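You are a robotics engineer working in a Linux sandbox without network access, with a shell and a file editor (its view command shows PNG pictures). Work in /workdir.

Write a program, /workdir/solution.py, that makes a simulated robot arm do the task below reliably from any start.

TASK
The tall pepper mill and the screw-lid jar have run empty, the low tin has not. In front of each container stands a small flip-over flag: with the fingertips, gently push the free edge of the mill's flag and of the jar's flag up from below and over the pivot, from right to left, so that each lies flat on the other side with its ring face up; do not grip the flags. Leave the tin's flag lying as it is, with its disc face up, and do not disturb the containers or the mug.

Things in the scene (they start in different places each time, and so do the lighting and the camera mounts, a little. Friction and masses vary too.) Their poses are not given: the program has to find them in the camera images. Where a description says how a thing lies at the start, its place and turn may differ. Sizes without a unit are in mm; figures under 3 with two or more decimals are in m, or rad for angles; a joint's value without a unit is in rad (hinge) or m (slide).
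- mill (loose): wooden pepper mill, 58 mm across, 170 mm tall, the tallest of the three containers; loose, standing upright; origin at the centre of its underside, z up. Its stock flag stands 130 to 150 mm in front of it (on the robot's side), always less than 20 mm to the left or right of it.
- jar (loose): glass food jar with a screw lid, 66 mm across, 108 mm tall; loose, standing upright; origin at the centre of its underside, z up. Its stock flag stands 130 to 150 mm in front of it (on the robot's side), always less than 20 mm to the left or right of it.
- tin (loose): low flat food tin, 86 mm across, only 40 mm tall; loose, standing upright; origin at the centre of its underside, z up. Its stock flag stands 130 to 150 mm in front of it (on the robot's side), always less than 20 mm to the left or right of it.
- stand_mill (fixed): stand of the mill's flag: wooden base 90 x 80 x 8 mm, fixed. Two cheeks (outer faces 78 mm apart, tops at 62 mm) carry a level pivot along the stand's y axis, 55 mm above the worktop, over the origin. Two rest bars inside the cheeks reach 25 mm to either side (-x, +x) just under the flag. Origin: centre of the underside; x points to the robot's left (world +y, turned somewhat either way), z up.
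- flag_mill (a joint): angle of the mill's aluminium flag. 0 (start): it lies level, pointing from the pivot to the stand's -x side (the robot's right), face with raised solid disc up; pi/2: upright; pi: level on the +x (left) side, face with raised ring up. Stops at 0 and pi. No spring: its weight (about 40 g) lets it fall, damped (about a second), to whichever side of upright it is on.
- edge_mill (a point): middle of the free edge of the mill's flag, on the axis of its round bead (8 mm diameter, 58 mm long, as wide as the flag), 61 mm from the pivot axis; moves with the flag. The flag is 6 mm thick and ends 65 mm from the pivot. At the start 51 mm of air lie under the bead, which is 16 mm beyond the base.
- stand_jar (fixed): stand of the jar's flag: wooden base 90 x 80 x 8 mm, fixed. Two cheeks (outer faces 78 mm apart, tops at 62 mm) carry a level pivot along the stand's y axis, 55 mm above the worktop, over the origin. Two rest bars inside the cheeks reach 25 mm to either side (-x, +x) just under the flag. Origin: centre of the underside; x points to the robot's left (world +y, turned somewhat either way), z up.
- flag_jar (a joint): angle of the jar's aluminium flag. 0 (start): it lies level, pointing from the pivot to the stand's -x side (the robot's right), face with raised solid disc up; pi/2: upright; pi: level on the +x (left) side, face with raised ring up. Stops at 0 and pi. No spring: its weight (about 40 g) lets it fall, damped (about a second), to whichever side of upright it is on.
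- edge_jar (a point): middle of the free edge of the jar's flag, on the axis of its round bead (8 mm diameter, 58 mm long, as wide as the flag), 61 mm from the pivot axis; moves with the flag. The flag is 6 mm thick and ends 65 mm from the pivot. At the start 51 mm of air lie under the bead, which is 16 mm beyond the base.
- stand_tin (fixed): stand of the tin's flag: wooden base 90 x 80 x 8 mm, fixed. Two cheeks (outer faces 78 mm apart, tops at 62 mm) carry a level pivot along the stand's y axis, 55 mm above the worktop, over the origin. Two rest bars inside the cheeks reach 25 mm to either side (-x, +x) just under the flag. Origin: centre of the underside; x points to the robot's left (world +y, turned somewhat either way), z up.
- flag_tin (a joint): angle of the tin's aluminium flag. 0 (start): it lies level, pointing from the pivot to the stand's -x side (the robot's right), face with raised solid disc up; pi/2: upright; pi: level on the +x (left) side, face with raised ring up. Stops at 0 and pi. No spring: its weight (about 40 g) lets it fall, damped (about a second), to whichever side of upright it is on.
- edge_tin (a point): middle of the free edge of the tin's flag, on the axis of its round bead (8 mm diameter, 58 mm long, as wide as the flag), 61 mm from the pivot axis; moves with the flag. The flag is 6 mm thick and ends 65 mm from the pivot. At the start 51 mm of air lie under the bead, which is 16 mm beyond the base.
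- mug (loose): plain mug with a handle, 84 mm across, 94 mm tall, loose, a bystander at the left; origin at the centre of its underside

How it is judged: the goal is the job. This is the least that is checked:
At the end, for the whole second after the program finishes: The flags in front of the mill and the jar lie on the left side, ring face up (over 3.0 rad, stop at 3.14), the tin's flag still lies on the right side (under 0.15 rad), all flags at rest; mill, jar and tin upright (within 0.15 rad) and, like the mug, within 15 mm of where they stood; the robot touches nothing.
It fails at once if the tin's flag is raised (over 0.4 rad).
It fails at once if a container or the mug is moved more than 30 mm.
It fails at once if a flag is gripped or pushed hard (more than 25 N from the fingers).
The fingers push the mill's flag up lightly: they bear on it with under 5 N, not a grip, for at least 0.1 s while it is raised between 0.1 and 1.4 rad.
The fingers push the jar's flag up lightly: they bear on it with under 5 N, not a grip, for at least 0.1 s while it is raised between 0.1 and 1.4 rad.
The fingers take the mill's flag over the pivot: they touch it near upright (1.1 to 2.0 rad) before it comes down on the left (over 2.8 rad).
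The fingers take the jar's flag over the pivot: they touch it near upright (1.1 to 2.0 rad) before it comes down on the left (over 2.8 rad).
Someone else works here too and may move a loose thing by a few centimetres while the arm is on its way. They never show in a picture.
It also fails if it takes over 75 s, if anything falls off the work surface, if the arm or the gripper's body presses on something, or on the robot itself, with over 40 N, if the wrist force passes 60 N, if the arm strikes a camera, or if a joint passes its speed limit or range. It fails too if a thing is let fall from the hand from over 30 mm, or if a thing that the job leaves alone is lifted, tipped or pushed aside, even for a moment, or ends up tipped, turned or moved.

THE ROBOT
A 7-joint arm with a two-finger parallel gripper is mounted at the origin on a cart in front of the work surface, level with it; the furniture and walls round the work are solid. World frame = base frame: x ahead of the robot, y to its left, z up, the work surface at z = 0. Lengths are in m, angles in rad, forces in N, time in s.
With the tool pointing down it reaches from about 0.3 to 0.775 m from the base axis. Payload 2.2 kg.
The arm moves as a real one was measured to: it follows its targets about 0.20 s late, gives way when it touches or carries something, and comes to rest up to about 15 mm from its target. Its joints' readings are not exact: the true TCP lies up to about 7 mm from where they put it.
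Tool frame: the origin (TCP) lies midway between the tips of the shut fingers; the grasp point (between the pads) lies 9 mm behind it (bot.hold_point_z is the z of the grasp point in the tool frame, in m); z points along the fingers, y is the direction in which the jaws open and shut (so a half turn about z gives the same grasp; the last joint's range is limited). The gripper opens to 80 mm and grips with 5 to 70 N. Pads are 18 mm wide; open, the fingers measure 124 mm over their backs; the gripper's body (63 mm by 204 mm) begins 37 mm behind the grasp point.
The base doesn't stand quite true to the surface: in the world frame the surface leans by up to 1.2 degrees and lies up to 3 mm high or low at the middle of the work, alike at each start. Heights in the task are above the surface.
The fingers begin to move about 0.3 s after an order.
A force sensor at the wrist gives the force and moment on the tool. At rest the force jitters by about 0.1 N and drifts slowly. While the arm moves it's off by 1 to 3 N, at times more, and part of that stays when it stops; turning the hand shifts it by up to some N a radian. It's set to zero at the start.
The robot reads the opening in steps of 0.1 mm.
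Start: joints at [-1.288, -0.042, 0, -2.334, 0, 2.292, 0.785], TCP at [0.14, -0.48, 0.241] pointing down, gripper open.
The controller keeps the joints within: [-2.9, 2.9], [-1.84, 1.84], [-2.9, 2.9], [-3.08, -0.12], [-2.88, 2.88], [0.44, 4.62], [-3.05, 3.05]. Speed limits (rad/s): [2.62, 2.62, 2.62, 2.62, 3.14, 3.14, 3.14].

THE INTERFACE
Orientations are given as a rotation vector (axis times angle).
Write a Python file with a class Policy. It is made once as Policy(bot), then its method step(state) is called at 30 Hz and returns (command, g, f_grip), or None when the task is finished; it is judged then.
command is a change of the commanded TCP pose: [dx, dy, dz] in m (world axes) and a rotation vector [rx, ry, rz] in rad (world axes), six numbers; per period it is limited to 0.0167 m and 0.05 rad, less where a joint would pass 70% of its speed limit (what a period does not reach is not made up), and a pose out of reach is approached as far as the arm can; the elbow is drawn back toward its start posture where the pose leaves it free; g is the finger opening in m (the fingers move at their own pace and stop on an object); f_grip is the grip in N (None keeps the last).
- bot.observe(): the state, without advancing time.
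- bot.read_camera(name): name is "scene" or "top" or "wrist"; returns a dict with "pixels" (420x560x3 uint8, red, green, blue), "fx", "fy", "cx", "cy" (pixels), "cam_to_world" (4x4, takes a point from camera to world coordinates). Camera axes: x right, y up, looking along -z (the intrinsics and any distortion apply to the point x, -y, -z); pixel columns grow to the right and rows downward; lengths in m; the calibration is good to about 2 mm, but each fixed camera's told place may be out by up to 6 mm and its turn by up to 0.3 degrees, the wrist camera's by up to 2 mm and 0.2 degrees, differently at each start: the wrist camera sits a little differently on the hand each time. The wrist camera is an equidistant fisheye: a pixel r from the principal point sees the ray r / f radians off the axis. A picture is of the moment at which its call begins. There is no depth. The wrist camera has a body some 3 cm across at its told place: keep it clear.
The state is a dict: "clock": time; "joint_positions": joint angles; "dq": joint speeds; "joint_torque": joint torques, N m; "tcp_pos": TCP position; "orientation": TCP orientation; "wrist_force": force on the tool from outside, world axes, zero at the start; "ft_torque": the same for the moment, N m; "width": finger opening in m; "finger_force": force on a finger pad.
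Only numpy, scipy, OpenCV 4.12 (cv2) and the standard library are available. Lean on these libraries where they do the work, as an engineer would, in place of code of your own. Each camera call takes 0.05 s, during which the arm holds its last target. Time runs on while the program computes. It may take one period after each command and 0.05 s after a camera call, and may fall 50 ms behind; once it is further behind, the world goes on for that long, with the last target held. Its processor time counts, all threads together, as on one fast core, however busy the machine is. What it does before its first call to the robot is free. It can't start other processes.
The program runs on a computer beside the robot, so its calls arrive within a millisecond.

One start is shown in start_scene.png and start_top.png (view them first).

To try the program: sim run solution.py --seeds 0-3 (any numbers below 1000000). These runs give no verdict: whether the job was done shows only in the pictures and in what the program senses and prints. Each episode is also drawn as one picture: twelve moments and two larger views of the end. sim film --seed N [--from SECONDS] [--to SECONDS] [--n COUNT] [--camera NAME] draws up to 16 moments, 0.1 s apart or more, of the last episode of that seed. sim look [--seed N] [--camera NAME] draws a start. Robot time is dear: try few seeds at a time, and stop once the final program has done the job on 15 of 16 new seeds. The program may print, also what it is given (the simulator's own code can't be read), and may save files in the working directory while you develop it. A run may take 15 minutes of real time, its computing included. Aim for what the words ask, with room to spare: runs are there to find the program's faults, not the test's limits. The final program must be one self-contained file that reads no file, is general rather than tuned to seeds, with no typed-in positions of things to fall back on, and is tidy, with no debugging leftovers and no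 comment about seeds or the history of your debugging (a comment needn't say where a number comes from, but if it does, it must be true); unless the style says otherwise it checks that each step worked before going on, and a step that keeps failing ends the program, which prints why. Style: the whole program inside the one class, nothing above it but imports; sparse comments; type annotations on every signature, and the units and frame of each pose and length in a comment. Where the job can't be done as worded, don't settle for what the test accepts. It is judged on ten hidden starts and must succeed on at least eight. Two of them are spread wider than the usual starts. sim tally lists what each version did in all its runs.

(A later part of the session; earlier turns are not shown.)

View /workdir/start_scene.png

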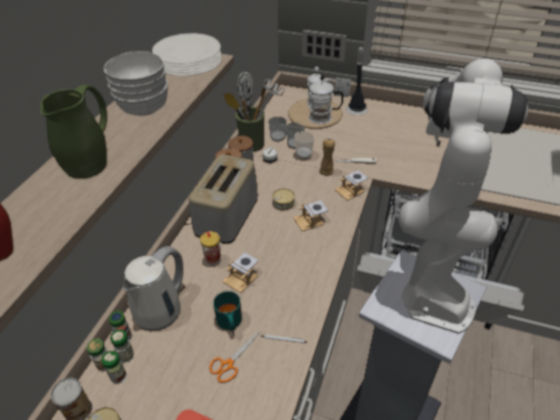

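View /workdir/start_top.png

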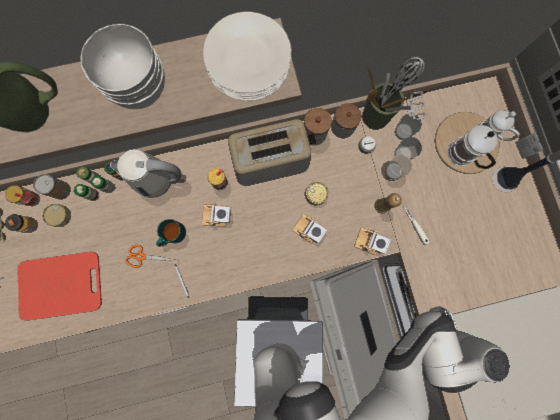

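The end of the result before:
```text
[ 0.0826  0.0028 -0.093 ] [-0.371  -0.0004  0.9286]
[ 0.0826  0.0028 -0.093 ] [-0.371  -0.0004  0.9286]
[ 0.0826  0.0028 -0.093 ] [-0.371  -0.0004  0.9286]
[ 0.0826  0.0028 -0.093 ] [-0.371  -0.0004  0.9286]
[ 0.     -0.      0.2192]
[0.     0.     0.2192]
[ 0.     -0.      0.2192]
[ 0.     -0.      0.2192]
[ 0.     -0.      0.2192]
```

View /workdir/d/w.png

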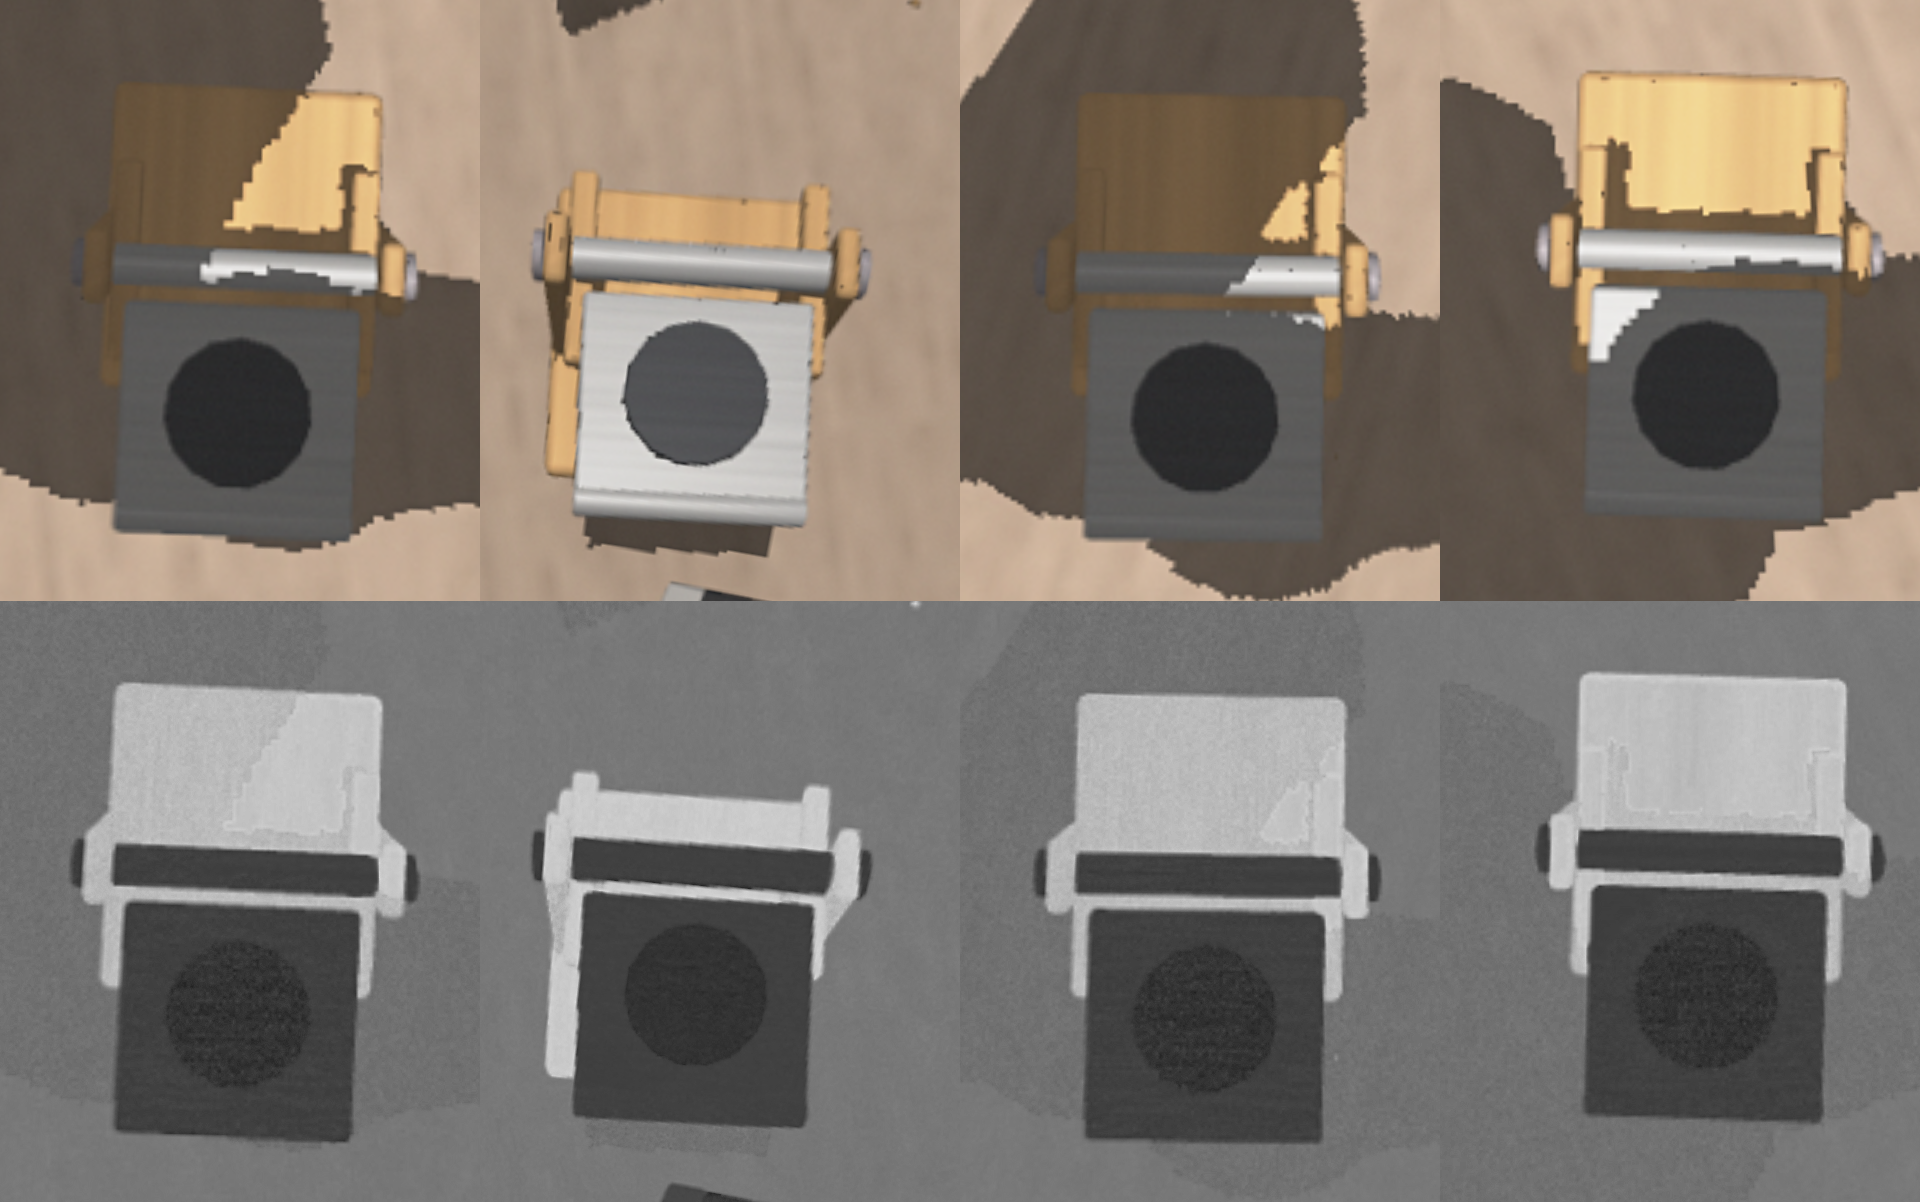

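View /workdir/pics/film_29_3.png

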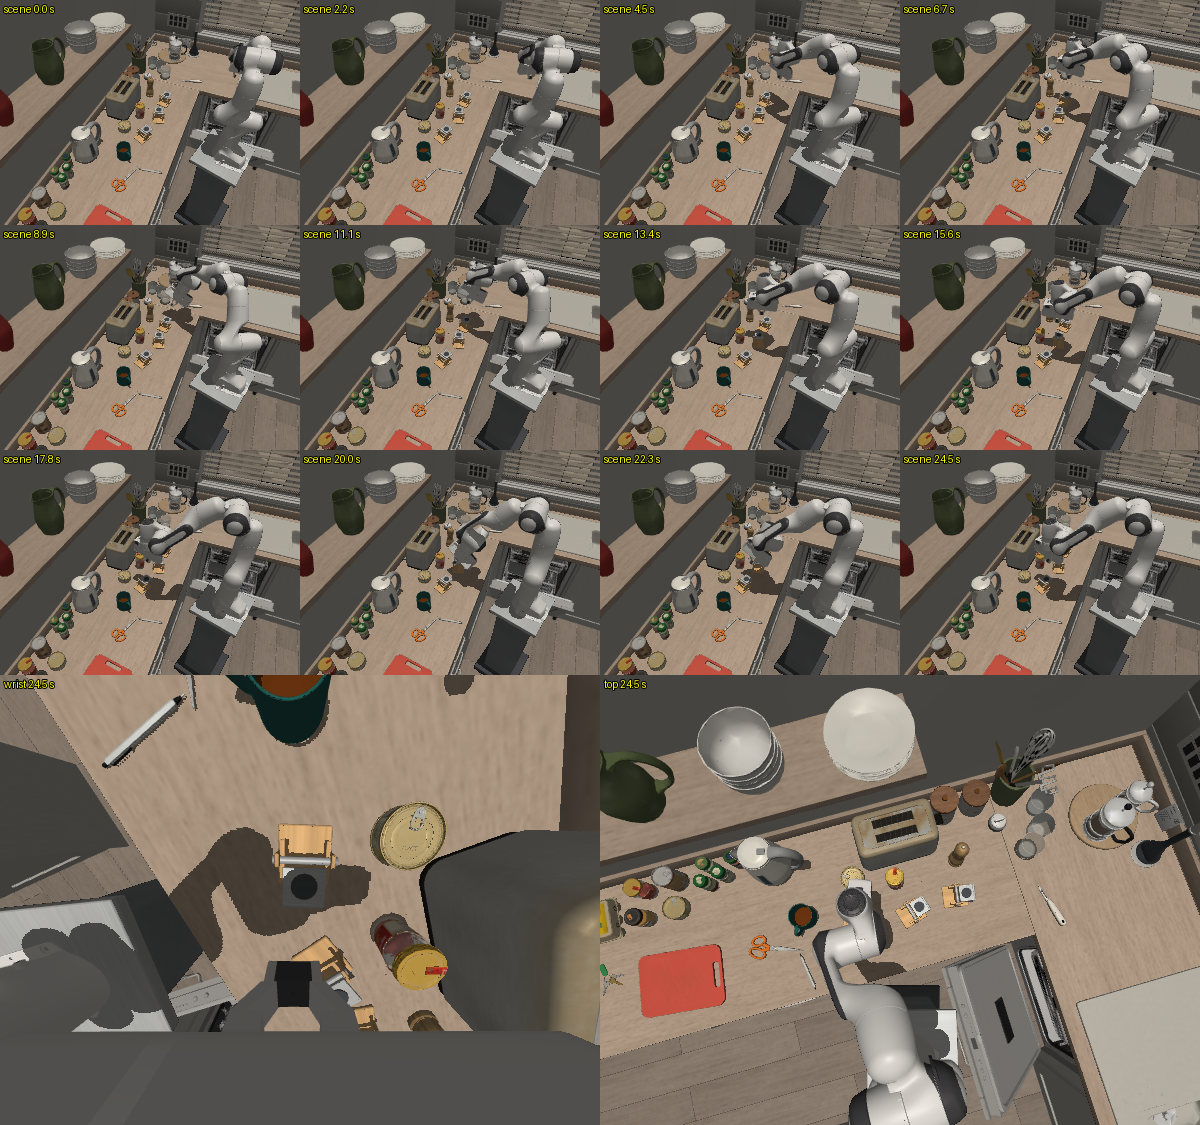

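```bash
cd /workdir; cat > solution.py <<'E'
from collections import deque
from itertools import permutations, product
from typing import Any, Iterator, Optional

import cv2
import numpy as np
from scipy.ndimage import distance_transform_edt, gaussian_filter1d, map_coordinates
from scipy.optimize import least_squares
from scipy.spatial.transform import Rotation, Slerp


class Policy:
    """Flips the mill's and the jar's flags over with the side of the shut fingertips.

    Lengths are in m, angles in rad, forces in N, times in s; world frame unless noted.
    A stand is [x, y, z, yaw] of its origin. The stand frame has x to the robot's left,
    y along the pivot toward the robot, z up. A path is (TCP positions, tool orientations).
    """

    Command = tuple[np.ndarray, float, float]
    Path = tuple[np.ndarray, Rotation]
    View = dict[str, Any]
    Part = tuple[np.ndarray, float]  # world points of a convex solid, and its warmth

    # Flag, m: pivot height, pivot to bead axis, bead and axle radii, pivot to disc centre.
    PIVOT, ARM, BEAD, AXLE, DISC = 0.055, 0.061, 0.004, 0.005, 0.035
    # Boxes as (low corner, high corner), m, stand frame; the plate at flag angle 0.
    BASE = ((-0.045, -0.040, 0.0), (0.045, 0.040, 0.008))
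    CHEEKS = ((-0.010, -0.042, 0.0), (0.010, 0.042, 0.062))
    RESTS = ((-0.025, -0.033, 0.044), (0.025, 0.033, 0.052))
    PLATE = ((-0.065, -0.029, 0.051), (0.005, 0.029, 0.059))
    # Containers as stacked frusta: (z low, radius, z high, radius) in m, then warmth.
    SHAPES = {
        "mill": ((0.0, 0.029, 0.07, 0.021, 1.0), (0.07, 0.021, 0.135, 0.027, 1.0),
                 (0.135, 0.027, 0.155, 0.017, 1.0)),
        "jar": ((0.0, 0.030, 0.095, 0.030, 0.3), (0.095, 0.033, 0.108, 0.033, 1.0)),
        "tin": ((0.0, 0.043, 0.04, 0.043, 0.3), (0.039, 0.043, 0.04, 0.043, 1.0)),
    }
    SIZES = {"mill": (0.029, 0.170), "jar": (0.033, 0.108), "tin": (0.043, 0.040)}  # radius, height
    MUG_HEIGHT = 0.094
    SETBACK = 0.14  # m, world x from a stand to its container

    PIXEL = 0.002  # m per pixel of a plan view
    CELL = 0.005  # m per cell of a distance field
    HOVER = 0.24  # m, world z of the TCP in transit
    RATE = 30  # Hz
    LAG = 7  # periods by which the arm trails its target
    GAIN = 2.0  # 1/s, feedback on the pose error
    BUMP = 8.0  # N, change of wrist force that stops a move
    TRIES = 3
    LAST_TRY = 56.0  # s, after which no try fits in the time allowed

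    def __init__(self, bot: Any) -> None:
        self.bot = bot
        self.state: dict[str, Any] = {}
        self.targets: deque[tuple[np.ndarray, Rotation]] = deque(maxlen=self.LAG + 1)
        self.stands: dict[str, np.ndarray] = {}
        self.containers: dict[str, np.ndarray] = {}  # centre of the underside, m, world
        self.flipped: set[str] = set()
        self.clutter = np.empty((0, 3))  # points inside other things, m, world
        self.hand = self._hand_points()
        self.script = self._run()

    def step(self, state: dict[str, Any]) -> Optional[Command]:
        self.state = state
        try:
            return next(self.script, None)
        except RuntimeError as error:
            print(f"Stopped: {error}")
            return None

    # The job

    def _run(self) -> Iterator[Command]:
        self._survey()
        self.targets.extend([self._pose()] * (self.LAG + 1))
        # Left one first: a flipped flag would lie where the hand works on its left neighbour.
        for name in sorted(("mill", "jar"), key=lambda n: -self.stands[n][1]):
            yield from self._travel(name)
            for _ in range(self.TRIES):
                if self.state["clock"] > self.LAST_TRY:
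                    raise RuntimeError(f"no time left for the {name}'s flag")
                fault = yield from self._flip(name)
                if self._lies_flipped(name):
                    self.flipped.add(name)
                    break
                print(f"The {name}'s flag is not over: {fault or 'the stroke missed it'}")
            else:
                raise RuntimeError(f"the {name}'s flag failed {self.TRIES} times")
        print("Both flags lie on the left side.")

    def _flip(self, name: str) -> Iterator[Command]:
        """One try, from and to the hover pose. Returns what went wrong, if anything."""
        if not self._look(name):
            return "it was not recognised from above"
        style = self._plan(name)
        points, turns = self._route(self.stands[name], style)
        fault = None
        if not (yield from self._follow(points[:3], turns[:3], 0.12, 0.6)):
            fault = "the hand met something on the way down"
        elif not self._look(name):
            fault = "it was not recognised from close by"
        elif not self._is_clear(name, style):
            fault = "something has been moved into the way"
        else:
            points, turns = self._route(self.stands[name], style)
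            for leg, speed, spin in ((slice(2, 4), 0.06, 0.3), (slice(3, 5), 0.03, 0.3),
                                     (slice(4, -2), 0.03, 0.3)):
                if not (yield from self._follow(points[leg], turns[leg], speed, spin)):
                    fault = "the hand met something near the flag"
                    yield from self._back_off(points[3], turns[3], leg.start)
                    break
        yield from self._rise(points[-1], turns[-1])
        return fault

    # Motion

    def _pose(self) -> tuple[np.ndarray, Rotation]:
        return np.array(self.state["tcp_pos"]), Rotation.from_rotvec(self.state["orientation"])

    def _command(self, point: np.ndarray, turn: Rotation) -> Command:
        """Step the target to a world pose, correcting what the arm has failed to follow."""
        last_point, last_turn = self.targets[-1]
        self.targets.append((point, turn))
        due_point, due_turn = self.targets[0]
        here, held = self._pose()
        change = np.r_[point - last_point, (turn * last_turn.inv()).as_rotvec()]
        error = np.r_[due_point - here, (due_turn * held.inv()).as_rotvec()]
        return change + error * self.GAIN / self.RATE, 0.0, 10.0

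    def _follow(self, points: np.ndarray, turns: Rotation, speed: float, spin: float,
                limit: float = BUMP) -> Iterator[Command]:
        """Follow a world path, its first pose replaced by the present target, and settle.

        speed (m/s) and spin (rad/s) are means. Returns False on a bump or if it ends off target.
        """
        points = np.vstack([self.targets[-1][0], points[1:]])
        turns = Rotation.concatenate([self.targets[-1][1], turns[1:]])
        spans = np.maximum(np.linalg.norm(np.diff(points, axis=0), axis=1) / speed,
                           (turns[1:] * turns[:-1].inv()).magnitude() / spin)
        knots = np.r_[0.0, np.cumsum(spans + 1e-6)]
        count = max(int(knots[-1] * self.RATE), 12)
        share = np.minimum(np.arange(1, count + 2 * self.RATE) / count, 1.0)
        times = np.minimum(knots[-1] * share**2 * (3 - 2 * share), knots[-1])
        track = np.column_stack([np.interp(times, knots, axis) for axis in points.T])
        track_turns = Slerp(knots, turns)(times)
        rest_force = np.array(self.state["wrist_force"])
        miss = 0.0
        for i, point in enumerate(track):
            yield self._command(point, track_turns[i])
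            if np.linalg.norm(self.state["wrist_force"] - rest_force) > limit:
                self.targets.extend([self._pose()] * (self.LAG + 1))
                return False
            miss = np.linalg.norm(self._pose()[0] - points[-1])
            if i >= count + self.LAG + 2 and miss < 0.0015:
                break
        return bool(miss < 0.006)

    def _travel(self, name: str) -> Iterator[Command]:
        """Swing round the base to the hover pose over a flag."""
        here, held = self.targets[-1]
        points, turns = self._route(self.stands[name], np.zeros(5))
        ends = [(np.hypot(*p[:2]), np.arctan2(p[1], p[0]), p[2], np.arctan2(x[1], x[0]))
                for p, x in ((here, held.apply([1, 0, 0])), (points[0], turns[0].apply([1, 0, 0])))]
        radius, bearing, z, yaw = np.linspace(*ends, 12).T
        points = np.column_stack([radius * np.cos(bearing), radius * np.sin(bearing), z])
        turns = Rotation.from_euler("ZYX", [(angle, 0.0, np.pi) for angle in yaw])
        if not (yield from self._follow(points, turns, 0.18, 0.7, 2 * self.BUMP)):
            raise RuntimeError(f"could not get over the {name}'s flag")

    def _back_off(self, point: np.ndarray, turn: Rotation, reached: int) -> Iterator[Command]:
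        """Draw the fingers back along their axis, out from under the flag."""
        here, held = self.targets[-1]
        if reached > 2:
            points = np.array([here, here - held.apply([0, 0, 0.03])])
            yield from self._follow(points, Rotation.concatenate([held, held]), 0.04, 0.3,
                                    4 * self.BUMP)

    def _rise(self, point: np.ndarray, turn: Rotation) -> Iterator[Command]:
        """Go straight up, then to the given hover pose (world)."""
        here, held = self.targets[-1]
        points = np.array([here, [here[0], here[1], self.HOVER - 0.03], point])
        turns = Rotation.concatenate([held, held, turn])
        if not (yield from self._follow(points, turns, 0.12, 0.6, 4 * self.BUMP)):
            raise RuntimeError("could not lift the hand clear")

    # Planning

    def _route(self, stand: np.ndarray, style: np.ndarray) -> Path:
        """World path: hover, over the entry, viewpoint, entry, under the bead, stroke, up, hover.

        style holds the fingers' tilt about the pivot at the start and at the end of the stroke,
        their lean away from the robot, their twist about their own axis (all rad) and the
        contact's offset along the pivot (m, stand y).
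        """
        first_tilt, last_tilt, lean, twist, offset = style
        share = np.linspace(0.0, 1.0, 8)
        angle = share * np.radians(108)
        tilt = first_tilt + share * (last_tilt - first_tilt)
        # The bead creeps toward the tip, so that friction helps to lift it and cannot wedge it.
        overlap = 0.018 - 0.005 * share
        zero = np.zeros_like(share)
        bead = np.column_stack([-self.ARM * np.cos(angle), zero + offset,
                                self.PIVOT + self.ARM * np.sin(angle)])
        face = np.column_stack([np.cos(tilt), zero, np.sin(tilt)])
        along = np.column_stack([np.sin(tilt), zero - np.tan(lean), -np.cos(tilt)])
        half_finger = 0.009 * np.cos(twist) + 0.015 * abs(np.sin(twist))
        stroke = bead - (self.BEAD + half_finger) * face + overlap[:, None] * along
        under = stroke[0] - [0.0, 0.0, 0.008]
        aside = -(self.ARM + self.BEAD + half_finger * np.cos(first_tilt) + 0.010)
        entry = np.array([aside, under[1], under[2] + (under[0] - aside) / np.tan(first_tilt + 0.2)])
        hover = [-0.02, 0.0, self.HOVER]
        points = np.vstack([hover, [*entry[:2], self.HOVER - 0.03], [*entry[:2], 0.11], entry, under,
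                            stroke, [*stroke[-1, :2], self.HOVER - 0.03], hover])
        working = [(-t, np.pi - lean, twist) for t in (*[first_tilt] * 4, *tilt, last_tilt)]
        turns = Rotation.from_euler("YXZ", [(0.0, np.pi, 0.0), *working, (0.0, np.pi, 0.0)])
        return self._to_world(stand, points), Rotation.from_rotvec([0, 0, stand[3]]) * turns

    def _plan(self, name: str) -> np.ndarray:
        """Choose the style with the most room that keeps the wrist well bent."""
        fields = self._distance_fields(name)
        styles = np.array(list(product((32, 39, 46), (5, 20, 35), (-12, 0, 12, 24),
                                       (-30, -15, 0, 15, 30), (0.0, 0.01))))
        styles[:, :4] = np.radians(styles[:, :4])
        awkward = (((styles - [0.85, 0, 0, 0, 0]) / [0.2, 0.9, 0.5, 0.45, 0.02]) ** 2).sum(axis=1)
        best, lowest = styles[0], np.inf
        for i in np.argsort(awkward):
            if awkward[i] > lowest:
                break
            path = self._route(self.stands[name], styles[i])
            fixed, loose = self._clearance(path, fields)
            shortfall = np.array([0.02 - fixed, 0.05 - loose, 0.5 - self._wrist_bend(path)])
            cost = awkward[i] + ((np.maximum(shortfall, 0) / [0.008, 0.015, 0.15]) ** 2).sum()
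            if cost < lowest:
                best, lowest = styles[i], cost
        if not self._is_clear(name, best):
            raise RuntimeError(f"no room for the hand at the {name}'s flag")
        return best

    def _is_clear(self, name: str, style: np.ndarray) -> bool:
        fixed, loose = self._clearance(self._route(self.stands[name], style),
                                       self._distance_fields(name))
        return fixed > 0.0 and loose > 0.005

    def _clearance(self, path: Path, fields: tuple[np.ndarray, np.ndarray]) -> np.ndarray:
        """Least distances (m) of the hand from fixed and from loose things along a path."""
        corner, distances = fields
        points, matrices = path[0], path[1].as_matrix()
        cloud = (self.hand @ matrices.transpose(0, 2, 1) + points[:, None]).reshape(-1, 3)
        cells = np.rint((cloud - corner) / self.CELL).astype(int)
        index = np.ravel_multi_index(cells.T, distances.shape[1:], mode="clip")
        return distances.reshape(2, -1)[:, index].min(axis=1)

    def _distance_fields(self, name: str) -> tuple[np.ndarray, np.ndarray]:
        """World corner of a grid round a stand, and the distances to fixed and loose things."""
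        own = self.stands[name]
        corner = own[:3] + [-0.2, -0.32, 0.0]
        x, y, z = np.meshgrid(*(low + np.arange(0, size, self.CELL, dtype=np.float32)
                                for low, size in zip(corner.tolist(), (0.42, 0.5, 0.3))),
                              indexing="ij", sparse=True)

        def prism(outside: np.ndarray, top: float) -> np.ndarray:
            above = z - float(own[2] + top)
            return (np.hypot(np.maximum(outside, 0), np.maximum(above, 0))
                    + np.minimum(np.maximum(outside, above), 0))

        fixed = z - float(own[2]) + 0 * x + 0 * y
        for other, (sx, sy, _, yaw) in ((n, s.tolist()) for n, s in self.stands.items()):
            local = ((x - sx) + 1j * (y - sy)) * complex(np.exp(-1j * yaw))
            u, v = local.real * (-1 if other in self.flipped else 1), local.imag
            for low, high in [self.BASE, self.CHEEKS, self.RESTS] + [self.PLATE] * (other != name):
                du, dv = np.maximum(low[0] - u, u - high[0]), abs(v) - high[1]
                outside = (np.hypot(np.maximum(du, 0), np.maximum(dv, 0))
                           + np.minimum(np.maximum(du, dv), 0))
                fixed = np.minimum(fixed, prism(outside, high[2]))

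        # The mug may be anywhere to the left of the stands.
        leftmost = float(max(stand[1] for stand in self.stands.values()))
        loose = prism(leftmost + 0.08 - y + 0 * x, self.MUG_HEIGHT)
        for kind, (radius, height) in self.SIZES.items():
            cx, cy = self.containers[kind][:2].tolist()
            loose = np.minimum(loose, prism(np.hypot(x - cx, y - cy) - radius, height))
        coarse = np.ones(np.add(loose.shape, 1) // 2, bool)
        cells = np.rint((self.clutter - corner) / (2 * self.CELL)).astype(int)
        cells = cells[((cells >= 0) & (cells < coarse.shape)).all(axis=1)]
        if len(cells):
            coarse[tuple(cells.T)] = False
            gap = distance_transform_edt(coarse, 2 * self.CELL).astype(np.float32) - self.CELL
            loose = np.minimum(loose, gap[np.ix_(*(np.arange(n) // 2 for n in loose.shape))])
        return corner, np.stack([fixed, loose])

    @staticmethod
    def _wrist_bend(path: Path) -> float:
        """Least angle between forearm and tool along a path, for the elbow-up posture.

        Near zero, joints 5 and 7 have to spin fast.
        """
        points, tool = path[0], path[1].apply([0, 0, 1])
        points = np.vstack([points, (points[1:] + points[:-1]) / 2])
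        tool = np.vstack([tool, tool[1:] + tool[:-1]])
        tool /= np.linalg.norm(tool, axis=1, keepdims=True)
        # m: TCP to joint 6 along and across the tool, shoulder height, upper arm, forearm.
        back, across, shoulder, upper, fore = 0.219, 0.088, 0.333, 0.327, 0.393
        wrist = points - back * tool - [0, 0, shoulder]
        radial = np.hypot(wrist[:, 0], wrist[:, 1])
        reach = np.hypot(radial - across / 2, wrist[:, 2])
        dip = (np.arccos(np.clip((fore**2 + reach**2 - upper**2) / (2 * fore * reach), -1, 1))
               - np.arcsin(wrist[:, 2] / reach) + 0.21)
        forearm = np.column_stack([wrist[:, :2] * (np.cos(dip) / radial)[:, None], -np.sin(dip)])
        return float(np.arccos(np.clip((forearm * tool).sum(axis=1).max(), -1, 1)))

    @staticmethod
    def _hand_points() -> np.ndarray:
        """Points on boxes round the fingers, body, wrist and camera (m, tool frame)."""
        boxes = (((-0.009, -0.015, -0.020), (0.009, 0.015, 0.0), 0.010),
                 ((-0.011, -0.026, -0.046), (0.011, 0.026, -0.020), 0.013),
                 ((-0.0315, -0.102, -0.115), (0.0315, 0.102, -0.046), 0.012),
                 ((-0.045, -0.045, -0.290), (0.045, 0.045, -0.115), 0.030),
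                 ((0.030, -0.018, -0.112), (0.102, 0.022, -0.075), 0.020))
        clouds = []
        for low, high, pitch in boxes:
            axes = [np.linspace(a, b, int(np.ceil((b - a) / pitch)) + 1) for a, b in zip(low, high)]
            grid = np.array(list(product(*axes)))
            clouds.append(grid[(np.isclose(grid, low) | np.isclose(grid, high)).any(axis=1)])
        return np.vstack(clouds)

    # Finding things

    def _survey(self) -> None:
        """Find stands, containers and clutter with the fixed cameras, and pair them up."""
        top, scene = self._view("top"), self._view("scene")
        stands = self._find_stands(top)
        found, score = {}, {}
        for i, kind in product(range(3), self.SHAPES):
            guess = stands[i][:3] + [self.SETBACK, 0.0, 0.0]
            found[i, kind], from_top = self._find_container(top, kind, guess, 0.04)
            score[i, kind] = from_top + self._find_container(scene, kind, found[i, kind], 0.02)[1]
        ranked = sorted(((sum(score[pair] for pair in enumerate(order)), order)
                         for order in permutations(self.SHAPES)), reverse=True)
        best, order = ranked[0]
        rival = next(total for total, other in ranked if other.index("tin") != order.index("tin"))
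        if best < 3.6 or best - rival < 0.1:
            raise RuntimeError("could not tell the containers apart")
        self.stands = dict(zip(order, stands))
        self.containers = {kind: found[i, kind] for i, kind in enumerate(order)}
        self.clutter = self._find_clutter(top, scene)

    def _find_stands(self, view: View) -> list[np.ndarray]:
        """Search the arm's reach for dark discs, and keep the three that lie on a stand."""
        centre = np.array([0.52, 0.0, self.PIVOT + 0.004])
        grid = self._grid(centre, 0.28, 0.6)
        blue = np.log(self._sample(view, view["pixels"][..., 2].astype(np.float32), grid) + 8)
        disc = cv2.circle(np.ones((27, 27), np.float32), (13, 13), round(0.017 / self.PIXEL), 0, -1)
        likeness = np.pad(cv2.matchTemplate(blue, cv2.GaussianBlur(disc, (0, 0), 1),
                                            cv2.TM_CCOEFF_NORMED), 13)
        candidates = []
        for _ in range(6):
            _, disc_score, _, (column, row) = cv2.minMaxLoc(likeness)
            cv2.circle(likeness, (column, row), 25, 0, -1)
            x, y = grid[row, column, :2]
            fits = [self._match_stand(view, np.array([x + self.DISC * np.cos(yaw),
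                                                      y + self.DISC * np.sin(yaw), 0.0, yaw]), 0.004)
                    for yaw in np.radians(np.arange(30, 151, 4))]
            stand, stand_score = max(fits, key=lambda fit: fit[1])
            candidates.append((disc_score + stand_score, stand))
        candidates.sort(key=lambda candidate: -candidate[0])
        if candidates[2][0] < 1.35:
            raise RuntimeError("could not find three flags")
        return [stand for _, stand in candidates[:3]]

    def _find_container(self, view: View, kind: str, guess: np.ndarray,
                        search: float) -> tuple[np.ndarray, float]:
        """World place of a container within search (m) of guess, and the match's score."""
        turn = np.linspace(0, 2 * np.pi, 24, endpoint=False)
        ring = np.column_stack([np.cos(turn), np.sin(turn), 0 * turn])
        solids = [(np.vstack([ring * r0 + [0, 0, z0], ring * r1 + [0, 0, z1]]), warmth)
                  for z0, r0, z1, r1, warmth in self.SHAPES[kind]]
        level = self.SIZES[kind][1] * (0.5 if kind == "mill" else 1.0)
        image = np.maximum(view["warmth"], 0)
        place, score = guess, 0.0
        for reach in (search, 0.01):
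            parts = [(points + place, warmth) for points, warmth in solids]
            shift, score = self._match(view, image, parts, place + [0, 0, level], reach)
            place = place + shift
        return place, score

    def _find_clutter(self, top: View, scene: View) -> np.ndarray:
        """World points beyond the stands that look greyer than the worktop from both cameras."""
        nearest = min(stand[0] for stand in self.stands.values())
        points = np.mgrid[nearest + 0.05:0.9:0.01, -0.7:0.6:0.01, 0.0:0.3:0.01].reshape(3, -1).T
        for view in (top, scene):
            plates = np.array([self._to_world(stand, [-self.DISC, 0.0, self.PIVOT])
                               for stand in self.stands.values()])
            plate_warmth = np.median(self._sample(view, view["warmth"], plates))
            grey = (cv2.GaussianBlur(view["warmth"], (0, 0), 1) < 0.25 * plate_warmth).astype(np.uint8)
            for stand in self.stands.values():
                outline = self._project(view, self._to_world(stand, self._corners(self.PLATE)))
                cv2.fillConvexPoly(grey, cv2.convexHull(np.rint(outline).astype(np.int32)), 0)
            grey = cv2.morphologyEx(grey, cv2.MORPH_OPEN, np.ones((7, 7), np.uint8))
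            points = points[self._sample(view, grey.astype(np.float32), points) > 0.5]
        return points

    def _look(self, name: str) -> bool:
        """Measure a stand, and the containers in sight, afresh with the wrist camera."""
        view = self._view("wrist")
        stand = self._measure_stand(view, self.stands[name])
        if stand is None:
            return False
        # The correction is mostly an error between cameras and arm, which neighbours share.
        shift = stand[:3] - self.stands[name][:3]
        self.clutter = self.clutter + shift
        for kind in self.SHAPES:
            self.stands[kind] = self.stands[kind] + np.r_[shift, 0.0]
            self.containers[kind] = self.containers[kind] + shift
        self.stands[name] = stand
        for kind, place in self.containers.items():
            if np.linalg.norm(place - stand[:3]) < 0.3:
                seen, score = self._find_container(view, kind, place, 0.05)
                if score > 0.75:
                    self.containers[kind] = seen
        return True

    def _lies_flipped(self, name: str) -> bool:
        """A flag flat on the left looks like one at rest on a stand turned half round."""
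        stand = self.stands[name]
        seen = self._measure_stand(self._view("wrist"), stand + [0, 0, 0, np.pi])
        return seen is not None and bool(np.linalg.norm(seen[:3] - stand[:3]) < 0.012)

    def _measure_stand(self, view: View, guess: np.ndarray) -> Optional[np.ndarray]:
        """Fit the outline of plate and axle to a wrist picture; None if it does not fit."""
        stand, score = self._match_stand(view, guess, 0.024)
        if score < 0.6:
            return None
        steps = np.linspace(-0.005, 0.005, 41)
        for _ in range(3):
            edge, normal = self._outline(view, stand)
            probes = self._to_world(stand, edge[:, None] + steps[:, None] * normal[:, None])
            rise = gaussian_filter1d(self._sample(view, view["warmth"], probes), 2, axis=1, order=1)
            peak = (rise > 0.008) & (rise >= np.roll(rise, 1, 1)) & (rise >= np.roll(rise, -1, 1))
            peak &= rise > 0.25 * rise.max(axis=1, keepdims=True)
            rows = np.flatnonzero(peak.any(axis=1))
            if len(rows) < 0.6 * len(edge):
                return None
            pixels = self._project(view, probes[rows])
            target = pixels[np.arange(len(rows)), np.where(peak[rows], abs(steps), 1).argmin(axis=1)]
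            across = pixels[:, -1] - pixels[:, 0]
            across /= np.linalg.norm(across, axis=1, keepdims=True)

            def misfit(pose: np.ndarray) -> np.ndarray:
                model = self._project(view, self._to_world(pose, edge[rows]))
                return ((model - target) * across).sum(axis=1)

            fit = least_squares(misfit, stand, loss="soft_l1", f_scale=0.5, x_scale=[1, 1, 3, 30])
            stand = fit.x
        good = (abs(fit.fun) < 1.5).sum() > 0.7 * len(edge) and abs(stand[2] - guess[2]) < 0.025
        return stand if good else None

    def _outline(self, view: View, stand: np.ndarray) -> tuple[np.ndarray, np.ndarray]:
        """Points on the flag's outline as the camera sees it, and outward normals (stand frame)."""
        eye = Rotation.from_rotvec([0, 0, -stand[3]]).apply(view["cam_to_world"][:3, 3] - stand[:3])
        points, normals = [], []
        for side in (-1, 1):
            z = self.PIVOT + (0.003 if side * eye[1] < self.PLATE[1][1] else -0.003)
            points += [(x, side * self.PLATE[1][1], z) for x in np.linspace(-0.055, -0.013, 14)]
            normals += [(0, side, 0)] * 14
        for side, x, radius in ((-1, -self.ARM, self.BEAD), (1, 0.0, self.AXLE)):
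            normal = side * np.array([eye[2] - self.PIVOT, 0.0, x - eye[0]])
            normal /= np.linalg.norm(normal)
            points += [(x, y, self.PIVOT) + radius * normal for y in np.linspace(-0.023, 0.023, 14)]
            normals += [normal] * 14
        return np.array(points), np.array(normals)

    def _match_stand(self, view: View, guess: np.ndarray, search: float) -> tuple[np.ndarray, float]:
        parts = [(self._to_world(guess, self._corners(box)), warmth)
                 for box, warmth in ((self.BASE, 1.0), (self.CHEEKS, 1.0), (self.PLATE, -0.8))]
        shift, score = self._match(view, view["warmth"], parts,
                                   guess[:3] + [0, 0, self.PIVOT], search)
        return guess + np.r_[shift, 0.0], score

    # Pictures

    def _view(self, camera: str) -> View:
        """A picture with its warmth: log of yellow over blue, zero on the worktop.

        Shadows hardly change it; wood and lids are above zero, metal and grey things below.
        """
        view = dict(self.bot.read_camera(camera), fisheye=camera == "wrist")
        log = np.log(view["pixels"].astype(np.float32) + 4)
        warmth = (log[..., 0] + log[..., 1]) / 2 - log[..., 2]
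        worktop = np.mgrid[0.45:0.65:0.01, -0.4:0.3:0.01, 0:1].reshape(3, -1).T
        view["warmth"] = warmth - np.float32(np.nanmedian(self._sample(view, warmth, worktop, np.nan)))
        return view

    def _match(self, view: View, image: np.ndarray, parts: list[Part], anchor: np.ndarray,
               search: float) -> tuple[np.ndarray, float]:
        """Slide the parts' silhouette over a plan view at the anchor's height (world).

        Returns the best world shift, at most search (m) each way, and its correlation.
        """
        eye = view["cam_to_world"][:3, 3]
        flat = [(eye + (points - eye) * (anchor[2] - eye[2]) / (points[:, 2:] - eye[2]))[:, :2]
                for points, _ in parts]
        low, high = np.vstack(flat).min(axis=0), np.vstack(flat).max(axis=0)
        if (high - low).max() > 0.5:
            return np.zeros(3), 0.0
        half = np.ceil((high - low) / 2 / self.PIXEL).astype(int) + 8
        middle = (low + high) / 2
        stencil = np.zeros(2 * half + 1, np.float32)
        for outline, (_, warmth) in zip(flat, parts):
            corners = np.rint(((outline - middle) / self.PIXEL + half)[:, ::-1] * 16).astype(np.int32)
            cv2.fillConvexPoly(stencil, cv2.convexHull(corners), warmth, shift=4)
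        mask = cv2.dilate((stencil != 0).astype(np.float32),
                          cv2.getStructuringElement(cv2.MORPH_ELLIPSE, (15, 15)))
        reach = round(search / self.PIXEL)
        plan = self._sample(view, image,
                            self._grid(np.r_[middle, anchor[2]], *(half + reach) * self.PIXEL))
        scores = cv2.matchTemplate(plan, cv2.GaussianBlur(stencil, (0, 0), 1),
                                   cv2.TM_CCOEFF_NORMED, mask=mask)
        scores[~(abs(scores) <= 1)] = 0
        _, score, _, (column, row) = cv2.minMaxLoc(scores)
        return np.array([row - reach, column - reach, 0]) * self.PIXEL, score

    def _grid(self, centre: np.ndarray, half_x: float, half_y: float) -> np.ndarray:
        """Level grid of world points, rows along x and columns along y."""
        nx, ny = round(half_x / self.PIXEL), round(half_y / self.PIXEL)
        steps = np.mgrid[-nx:nx + 1, -ny:ny + 1, 0:1][..., 0]
        return centre + self.PIXEL * np.moveaxis(steps, 0, -1)

    def _sample(self, view: View, image: np.ndarray, points: np.ndarray,
                outside: float = 0.0) -> np.ndarray:
        pixels = self._project(view, points)
        return map_coordinates(image, [pixels[..., 1], pixels[..., 0]], order=1, cval=outside)

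    @staticmethod
    def _project(view: View, points: np.ndarray) -> np.ndarray:
        """World points to pixel (column, row)."""
        pose = view["cam_to_world"]
        x, y, z = np.moveaxis((points - pose[:3, 3]) @ pose[:3, :3], -1, 0)
        if view["fisheye"]:
            off_axis = np.hypot(x, y) + 1e-12
            scale = np.arctan2(off_axis, -z) / off_axis
        else:
            scale = -1 / z
        return np.stack([view["cx"] + view["fx"] * x * scale,
                         view["cy"] - view["fy"] * y * scale], axis=-1)

    @staticmethod
    def _to_world(stand: np.ndarray, points: np.ndarray) -> np.ndarray:
        """Stand frame to world frame."""
        c, s = np.cos(stand[3]), np.sin(stand[3])
        return np.asarray(points) @ np.array([[c, s, 0], [-s, c, 0], [0, 0, 1]]) + stand[:3]

    @staticmethod
    def _corners(box: tuple[tuple[float, ...], tuple[float, ...]]) -> np.ndarray:
        return np.array(list(product(*zip(*box))))
E
cat > off.py <<'E'
import pickle,time,numpy as np,cv2,sys
from solution import Policy
from itertools import permutations
np.set_printoptions(precision=3,suppress=True,linewidth=200)
class Bot:
    def __init__(s,d): s.d=d
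    def read_camera(s,n): return s.d[n]
if __name__=='__main__':
  out=[];ims=[]
  for k in range(28):
    p=Policy(Bot(pickle.load(open(f'd/cap{k}.pkl','rb'))));t=time.process_time()
    def tr(fr,ev,arg):
        if ev=='return' and fr.f_code.co_name=='_survey': L=fr.f_locals;print(k,'best %.2f rival %.2f 2nd %.2f'%(L['best'],L['rival'],L['ranked'][1][0]),end=' ')
        if ev=='return' and fr.f_code.co_name=='_find_stands': print(np.array([c[0] for c in fr.f_locals['candidates']])[2:4],end=' ')
    sys.setprofile(tr);p._survey();sys.setprofile(None)
    o=sorted(p.stands,key=lambda n:-p.stands[n][1])
    print(o,*[np.round((p.containers[n]-p.stands[n][:3])[:2]*1e3) for n in o],len(p.clutter),'%.2f'%(time.process_time()-t))
    out.append((p.stands,p.containers,p.clutter))
    H=np.zeros((70,135));c=np.rint((p.clutter[:,:2]-[.95,.62])*-100).astype(int);np.maximum.at(H,tuple(c.T),p.clutter[:,2]+.02)
    H=cv2.resize((H*800).clip(0,255).astype('u1'),None,fx=3,fy=3,interpolation=0);H=cv2.cvtColor(H,8)
    for D,col in((p.stands,(0,0,255)),(p.containers,(0,255,0))):
        for s in D.values(): cv2.circle(H,(int((.62-s[1])*300),int((.95-s[0])*300)),10,col)
    H[-1]=255;ims.append(H)
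  pickle.dump(out,open('d/lay.pkl','wb'))
  cv2.imwrite('d/w.png',np.vstack([np.hstack(ims[i:i+4]) for i in range(0,28,4)]))
  P,L=pickle.load(open('d/pr0.pkl','rb'))
  for d in P:
    p=Policy(Bot(d));p.stands,p.containers,p.clutter=pickle.load(open('d/lay.pkl','rb'))[0]
    n=min(p.stands,key=lambda n:abs(p.stands[n][1]-d['f'][4]-.035));s0=p.stands[n].copy()
    print(n,p._look(n),s0,p.stands[n],p._lies_flipped(n))
    v=p._view('wrist')
    for k,c in pickle.load(open('d/lay.pkl','rb'))[0][1].items(): q,s=p._find_container(v,k,c,.05);print('    ',k,q-c,round(s,2))
E
OMP_NUM_THREADS=1 python3 off.py
```

View /workdir/d/w.png

```text
[1.855 1.167] 0 best 5.28 rival 4.35 2nd 4.35 ['tin', 'jar', 'mill'] [144.  12.] [118.  50.] [140.  -8.] 19625 3.65
[1.802 1.076] 1 best 5.40 rival 4.23 2nd 4.40 ['mill', 'jar', 'tin'] [146.  16.] [140.  -2.] [140.  42.] 20434 3.64
[1.831 1.159] 2 best 5.39 rival 4.22 2nd 4.25 ['mill', 'tin', 'jar'] [134.  10.] [144.   4.] [134.  -2.] 21981 3.65
[1.815 1.185] 3 best 5.36 rival 4.23 2nd 4.36 ['jar', 'mill', 'tin'] [140. -24.] [134. -10.] [144.   6.] 20359 3.83
[1.828 1.2  ] 4 best 5.22 rival 4.09 2nd 4.09 ['tin', 'jar', 'mill'] [134.   8.] [134.   8.] [136.  20.] 30263 3.61
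[1.852 1.248] 5 best 3.76 rival 2.97 2nd 3.41 ['jar', 'mill', 'tin'] [134.  -6.] [114.   4.] [130.  14.] 22372 3.66
[1.801 1.26 ] 6 best 5.11 rival 4.11 2nd 4.11 ['mill', 'tin', 'jar'] [136. -10.] [116. -50.] [142.   4.] 32004 4.16
[1.783 1.193] 7 best 5.33 rival 4.04 2nd 4.16 ['mill', 'tin', 'jar'] [142.  24.] [126. -50.] [140. -18.] 19026 3.71
[1.839 1.199] 8 best 4.95 rival 3.73 2nd 3.73 ['jar', 'tin', 'mill'] [120.  50.] [136. -10.] [134.  12.] 23047 3.70
[1.777 1.259] 9 best 5.01 rival 4.01 2nd 4.06 ['mill', 'jar', 'tin'] [140.  32.] [124. -44.] [118. -50.] 21043 3.93
[1.786 1.21 ] 10 best 5.22 rival 4.10 2nd 4.11 ['tin', 'jar', 'mill'] [130. -50.] [132.  22.] [144.  28.] 33094 4.16
[1.793 1.035] 11 best 5.39 rival 4.26 2nd 4.26 ['jar', 'tin', 'mill'] [146.  10.] [126. -38.] [144.   0.] 23231 4.27
[1.816 1.24 ] 12 best 5.19 rival 4.16 2nd 4.30 ['tin', 'mill', 'jar'] [136.  48.] [148.  24.] [142. -12.] 20949 3.82
[1.85  1.205] 13 best 5.41 rival 4.26 2nd 4.39 ['mill', 'jar', 'tin'] [140.  40.] [132.  14.] [132.  12.] 20317 3.76
[1.857 1.13 ] 14 best 5.46 rival 4.22 2nd 4.40 ['mill', 'jar', 'tin'] [134.  10.] [140. -20.] [128.  20.] 24963 3.66
[1.808 1.258] 15 best 4.88 rival 3.51 2nd 3.86 ['jar', 'tin', 'mill'] [132.  -4.] [126. -38.] [136.   4.] 30208 3.61
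[1.819 1.271] 16 best 4.87 rival 4.24 2nd 4.24 ['jar', 'mill', 'tin'] [136.  50.] [140.  10.] [122. -50.] 32888 3.67
[1.863 1.246] 17 best 5.31 rival 4.17 2nd 4.17 ['mill', 'tin', 'jar'] [146.   6.] [138.  30.] [132.   2.] 27758 3.80
[1.862 1.079] 18 best 5.45 rival 4.24 2nd 4.40 ['mill', 'jar', 'tin'] [140. -32.] [128.  16.] [134. -24.] 23099 3.63
[1.838 1.199] 19 best 5.32 rival 4.20 2nd 4.45 ['jar', 'mill', 'tin'] [148. -28.] [134.  32.] [144.  -6.] 22224 4.10
[1.848 1.214] 20 best 5.32 rival 4.39 2nd 4.39 ['mill', 'tin', 'jar'] [130. -22.] [134. -30.] [134.   0.] 23156 3.75
[1.754 1.431] 21 best 4.35 rival 3.88 2nd 3.88 ['jar', 'mill', 'tin'] [126. -44.] [130. -50.] [126.  36.] 19334 3.89
[1.854 1.251] 22 best 4.89 rival 4.21 2nd 4.21 ['mill', 'jar', 'tin'] [150. -12.] [130.  16.] [136.  -8.] 31208 4.17
[1.879 1.101] 23 best 5.41 rival 4.17 2nd 4.34 ['mill', 'jar', 'tin'] [140.  18.] [142. -28.] [130. -38.] 21961 3.68
[1.795 1.183] 24 best 5.06 rival 4.00 2nd 4.34 ['mill', 'jar', 'tin'] [134.  -8.] [134.   2.] [138.  26.] 19749 3.64
[1.778 1.132] 25 best 4.95 rival 4.24 2nd 4.24 ['mill', 'tin', 'jar'] [128. -40.] [144.   2.] [144. -30.] 22394 3.71
[1.832 1.367] 26 best 5.35 rival 4.18 2nd 4.26 ['mill', 'tin', 'jar'] [150.  -8.] [136. -10.] [142. -16.] 19609 3.79
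[1.828 1.204] 27 best 5.35 rival 4.13 2nd 4.37 ['tin', 'mill', 'jar'] [142.  -8.] [142.  14.] [144.   8.] 22234 4.30
mill True [ 0.559 -0.173  0.     1.71 ] [ 0.56  -0.175  0.008  1.678] False
     mill [ 0.004 -0.002  0.   ] 0.87
     tin [-0.06 -0.06  0.  ] 0.0
     jar [0.026 0.024 0.   ] 0.0
mill True [ 0.559 -0.173  0.     1.71 ] [ 0.554 -0.174  0.     1.68 ] False
     mill [-0.008 -0.002  0.   ] 0.86
     tin [ 0.02 -0.06  0.  ] 0.1
     jar [-0.014 -0.06   0.   ] 0.38
jar True [ 0.497 -0.008  0.     2.129] [ 0.5   -0.01   0.007  2.127] False
     mill [-0.044  0.05   0.   ] 0.31
     tin [ 0.002 -0.002  0.   ] 0.79
     jar [0.004 0.008 0.   ] 0.92
tin True [0.483 0.193 0.    1.431] [0.489 0.195 0.007 1.438] False
     mill [ 0.016 -0.01   0.   ] 0.2
     tin [0.01  0.002 0.   ] 0.83
     jar [0.012 0.002 0.   ] 0.92
tin True [0.483 0.193 0.    1.431] [0.482 0.195 0.002 1.445] False
     mill [ 0.01  -0.006  0.   ] 0.0
     tin [-0.002  0.004  0.   ] 0.79
     jar [0.004 0.01  0.   ] 0.9
```

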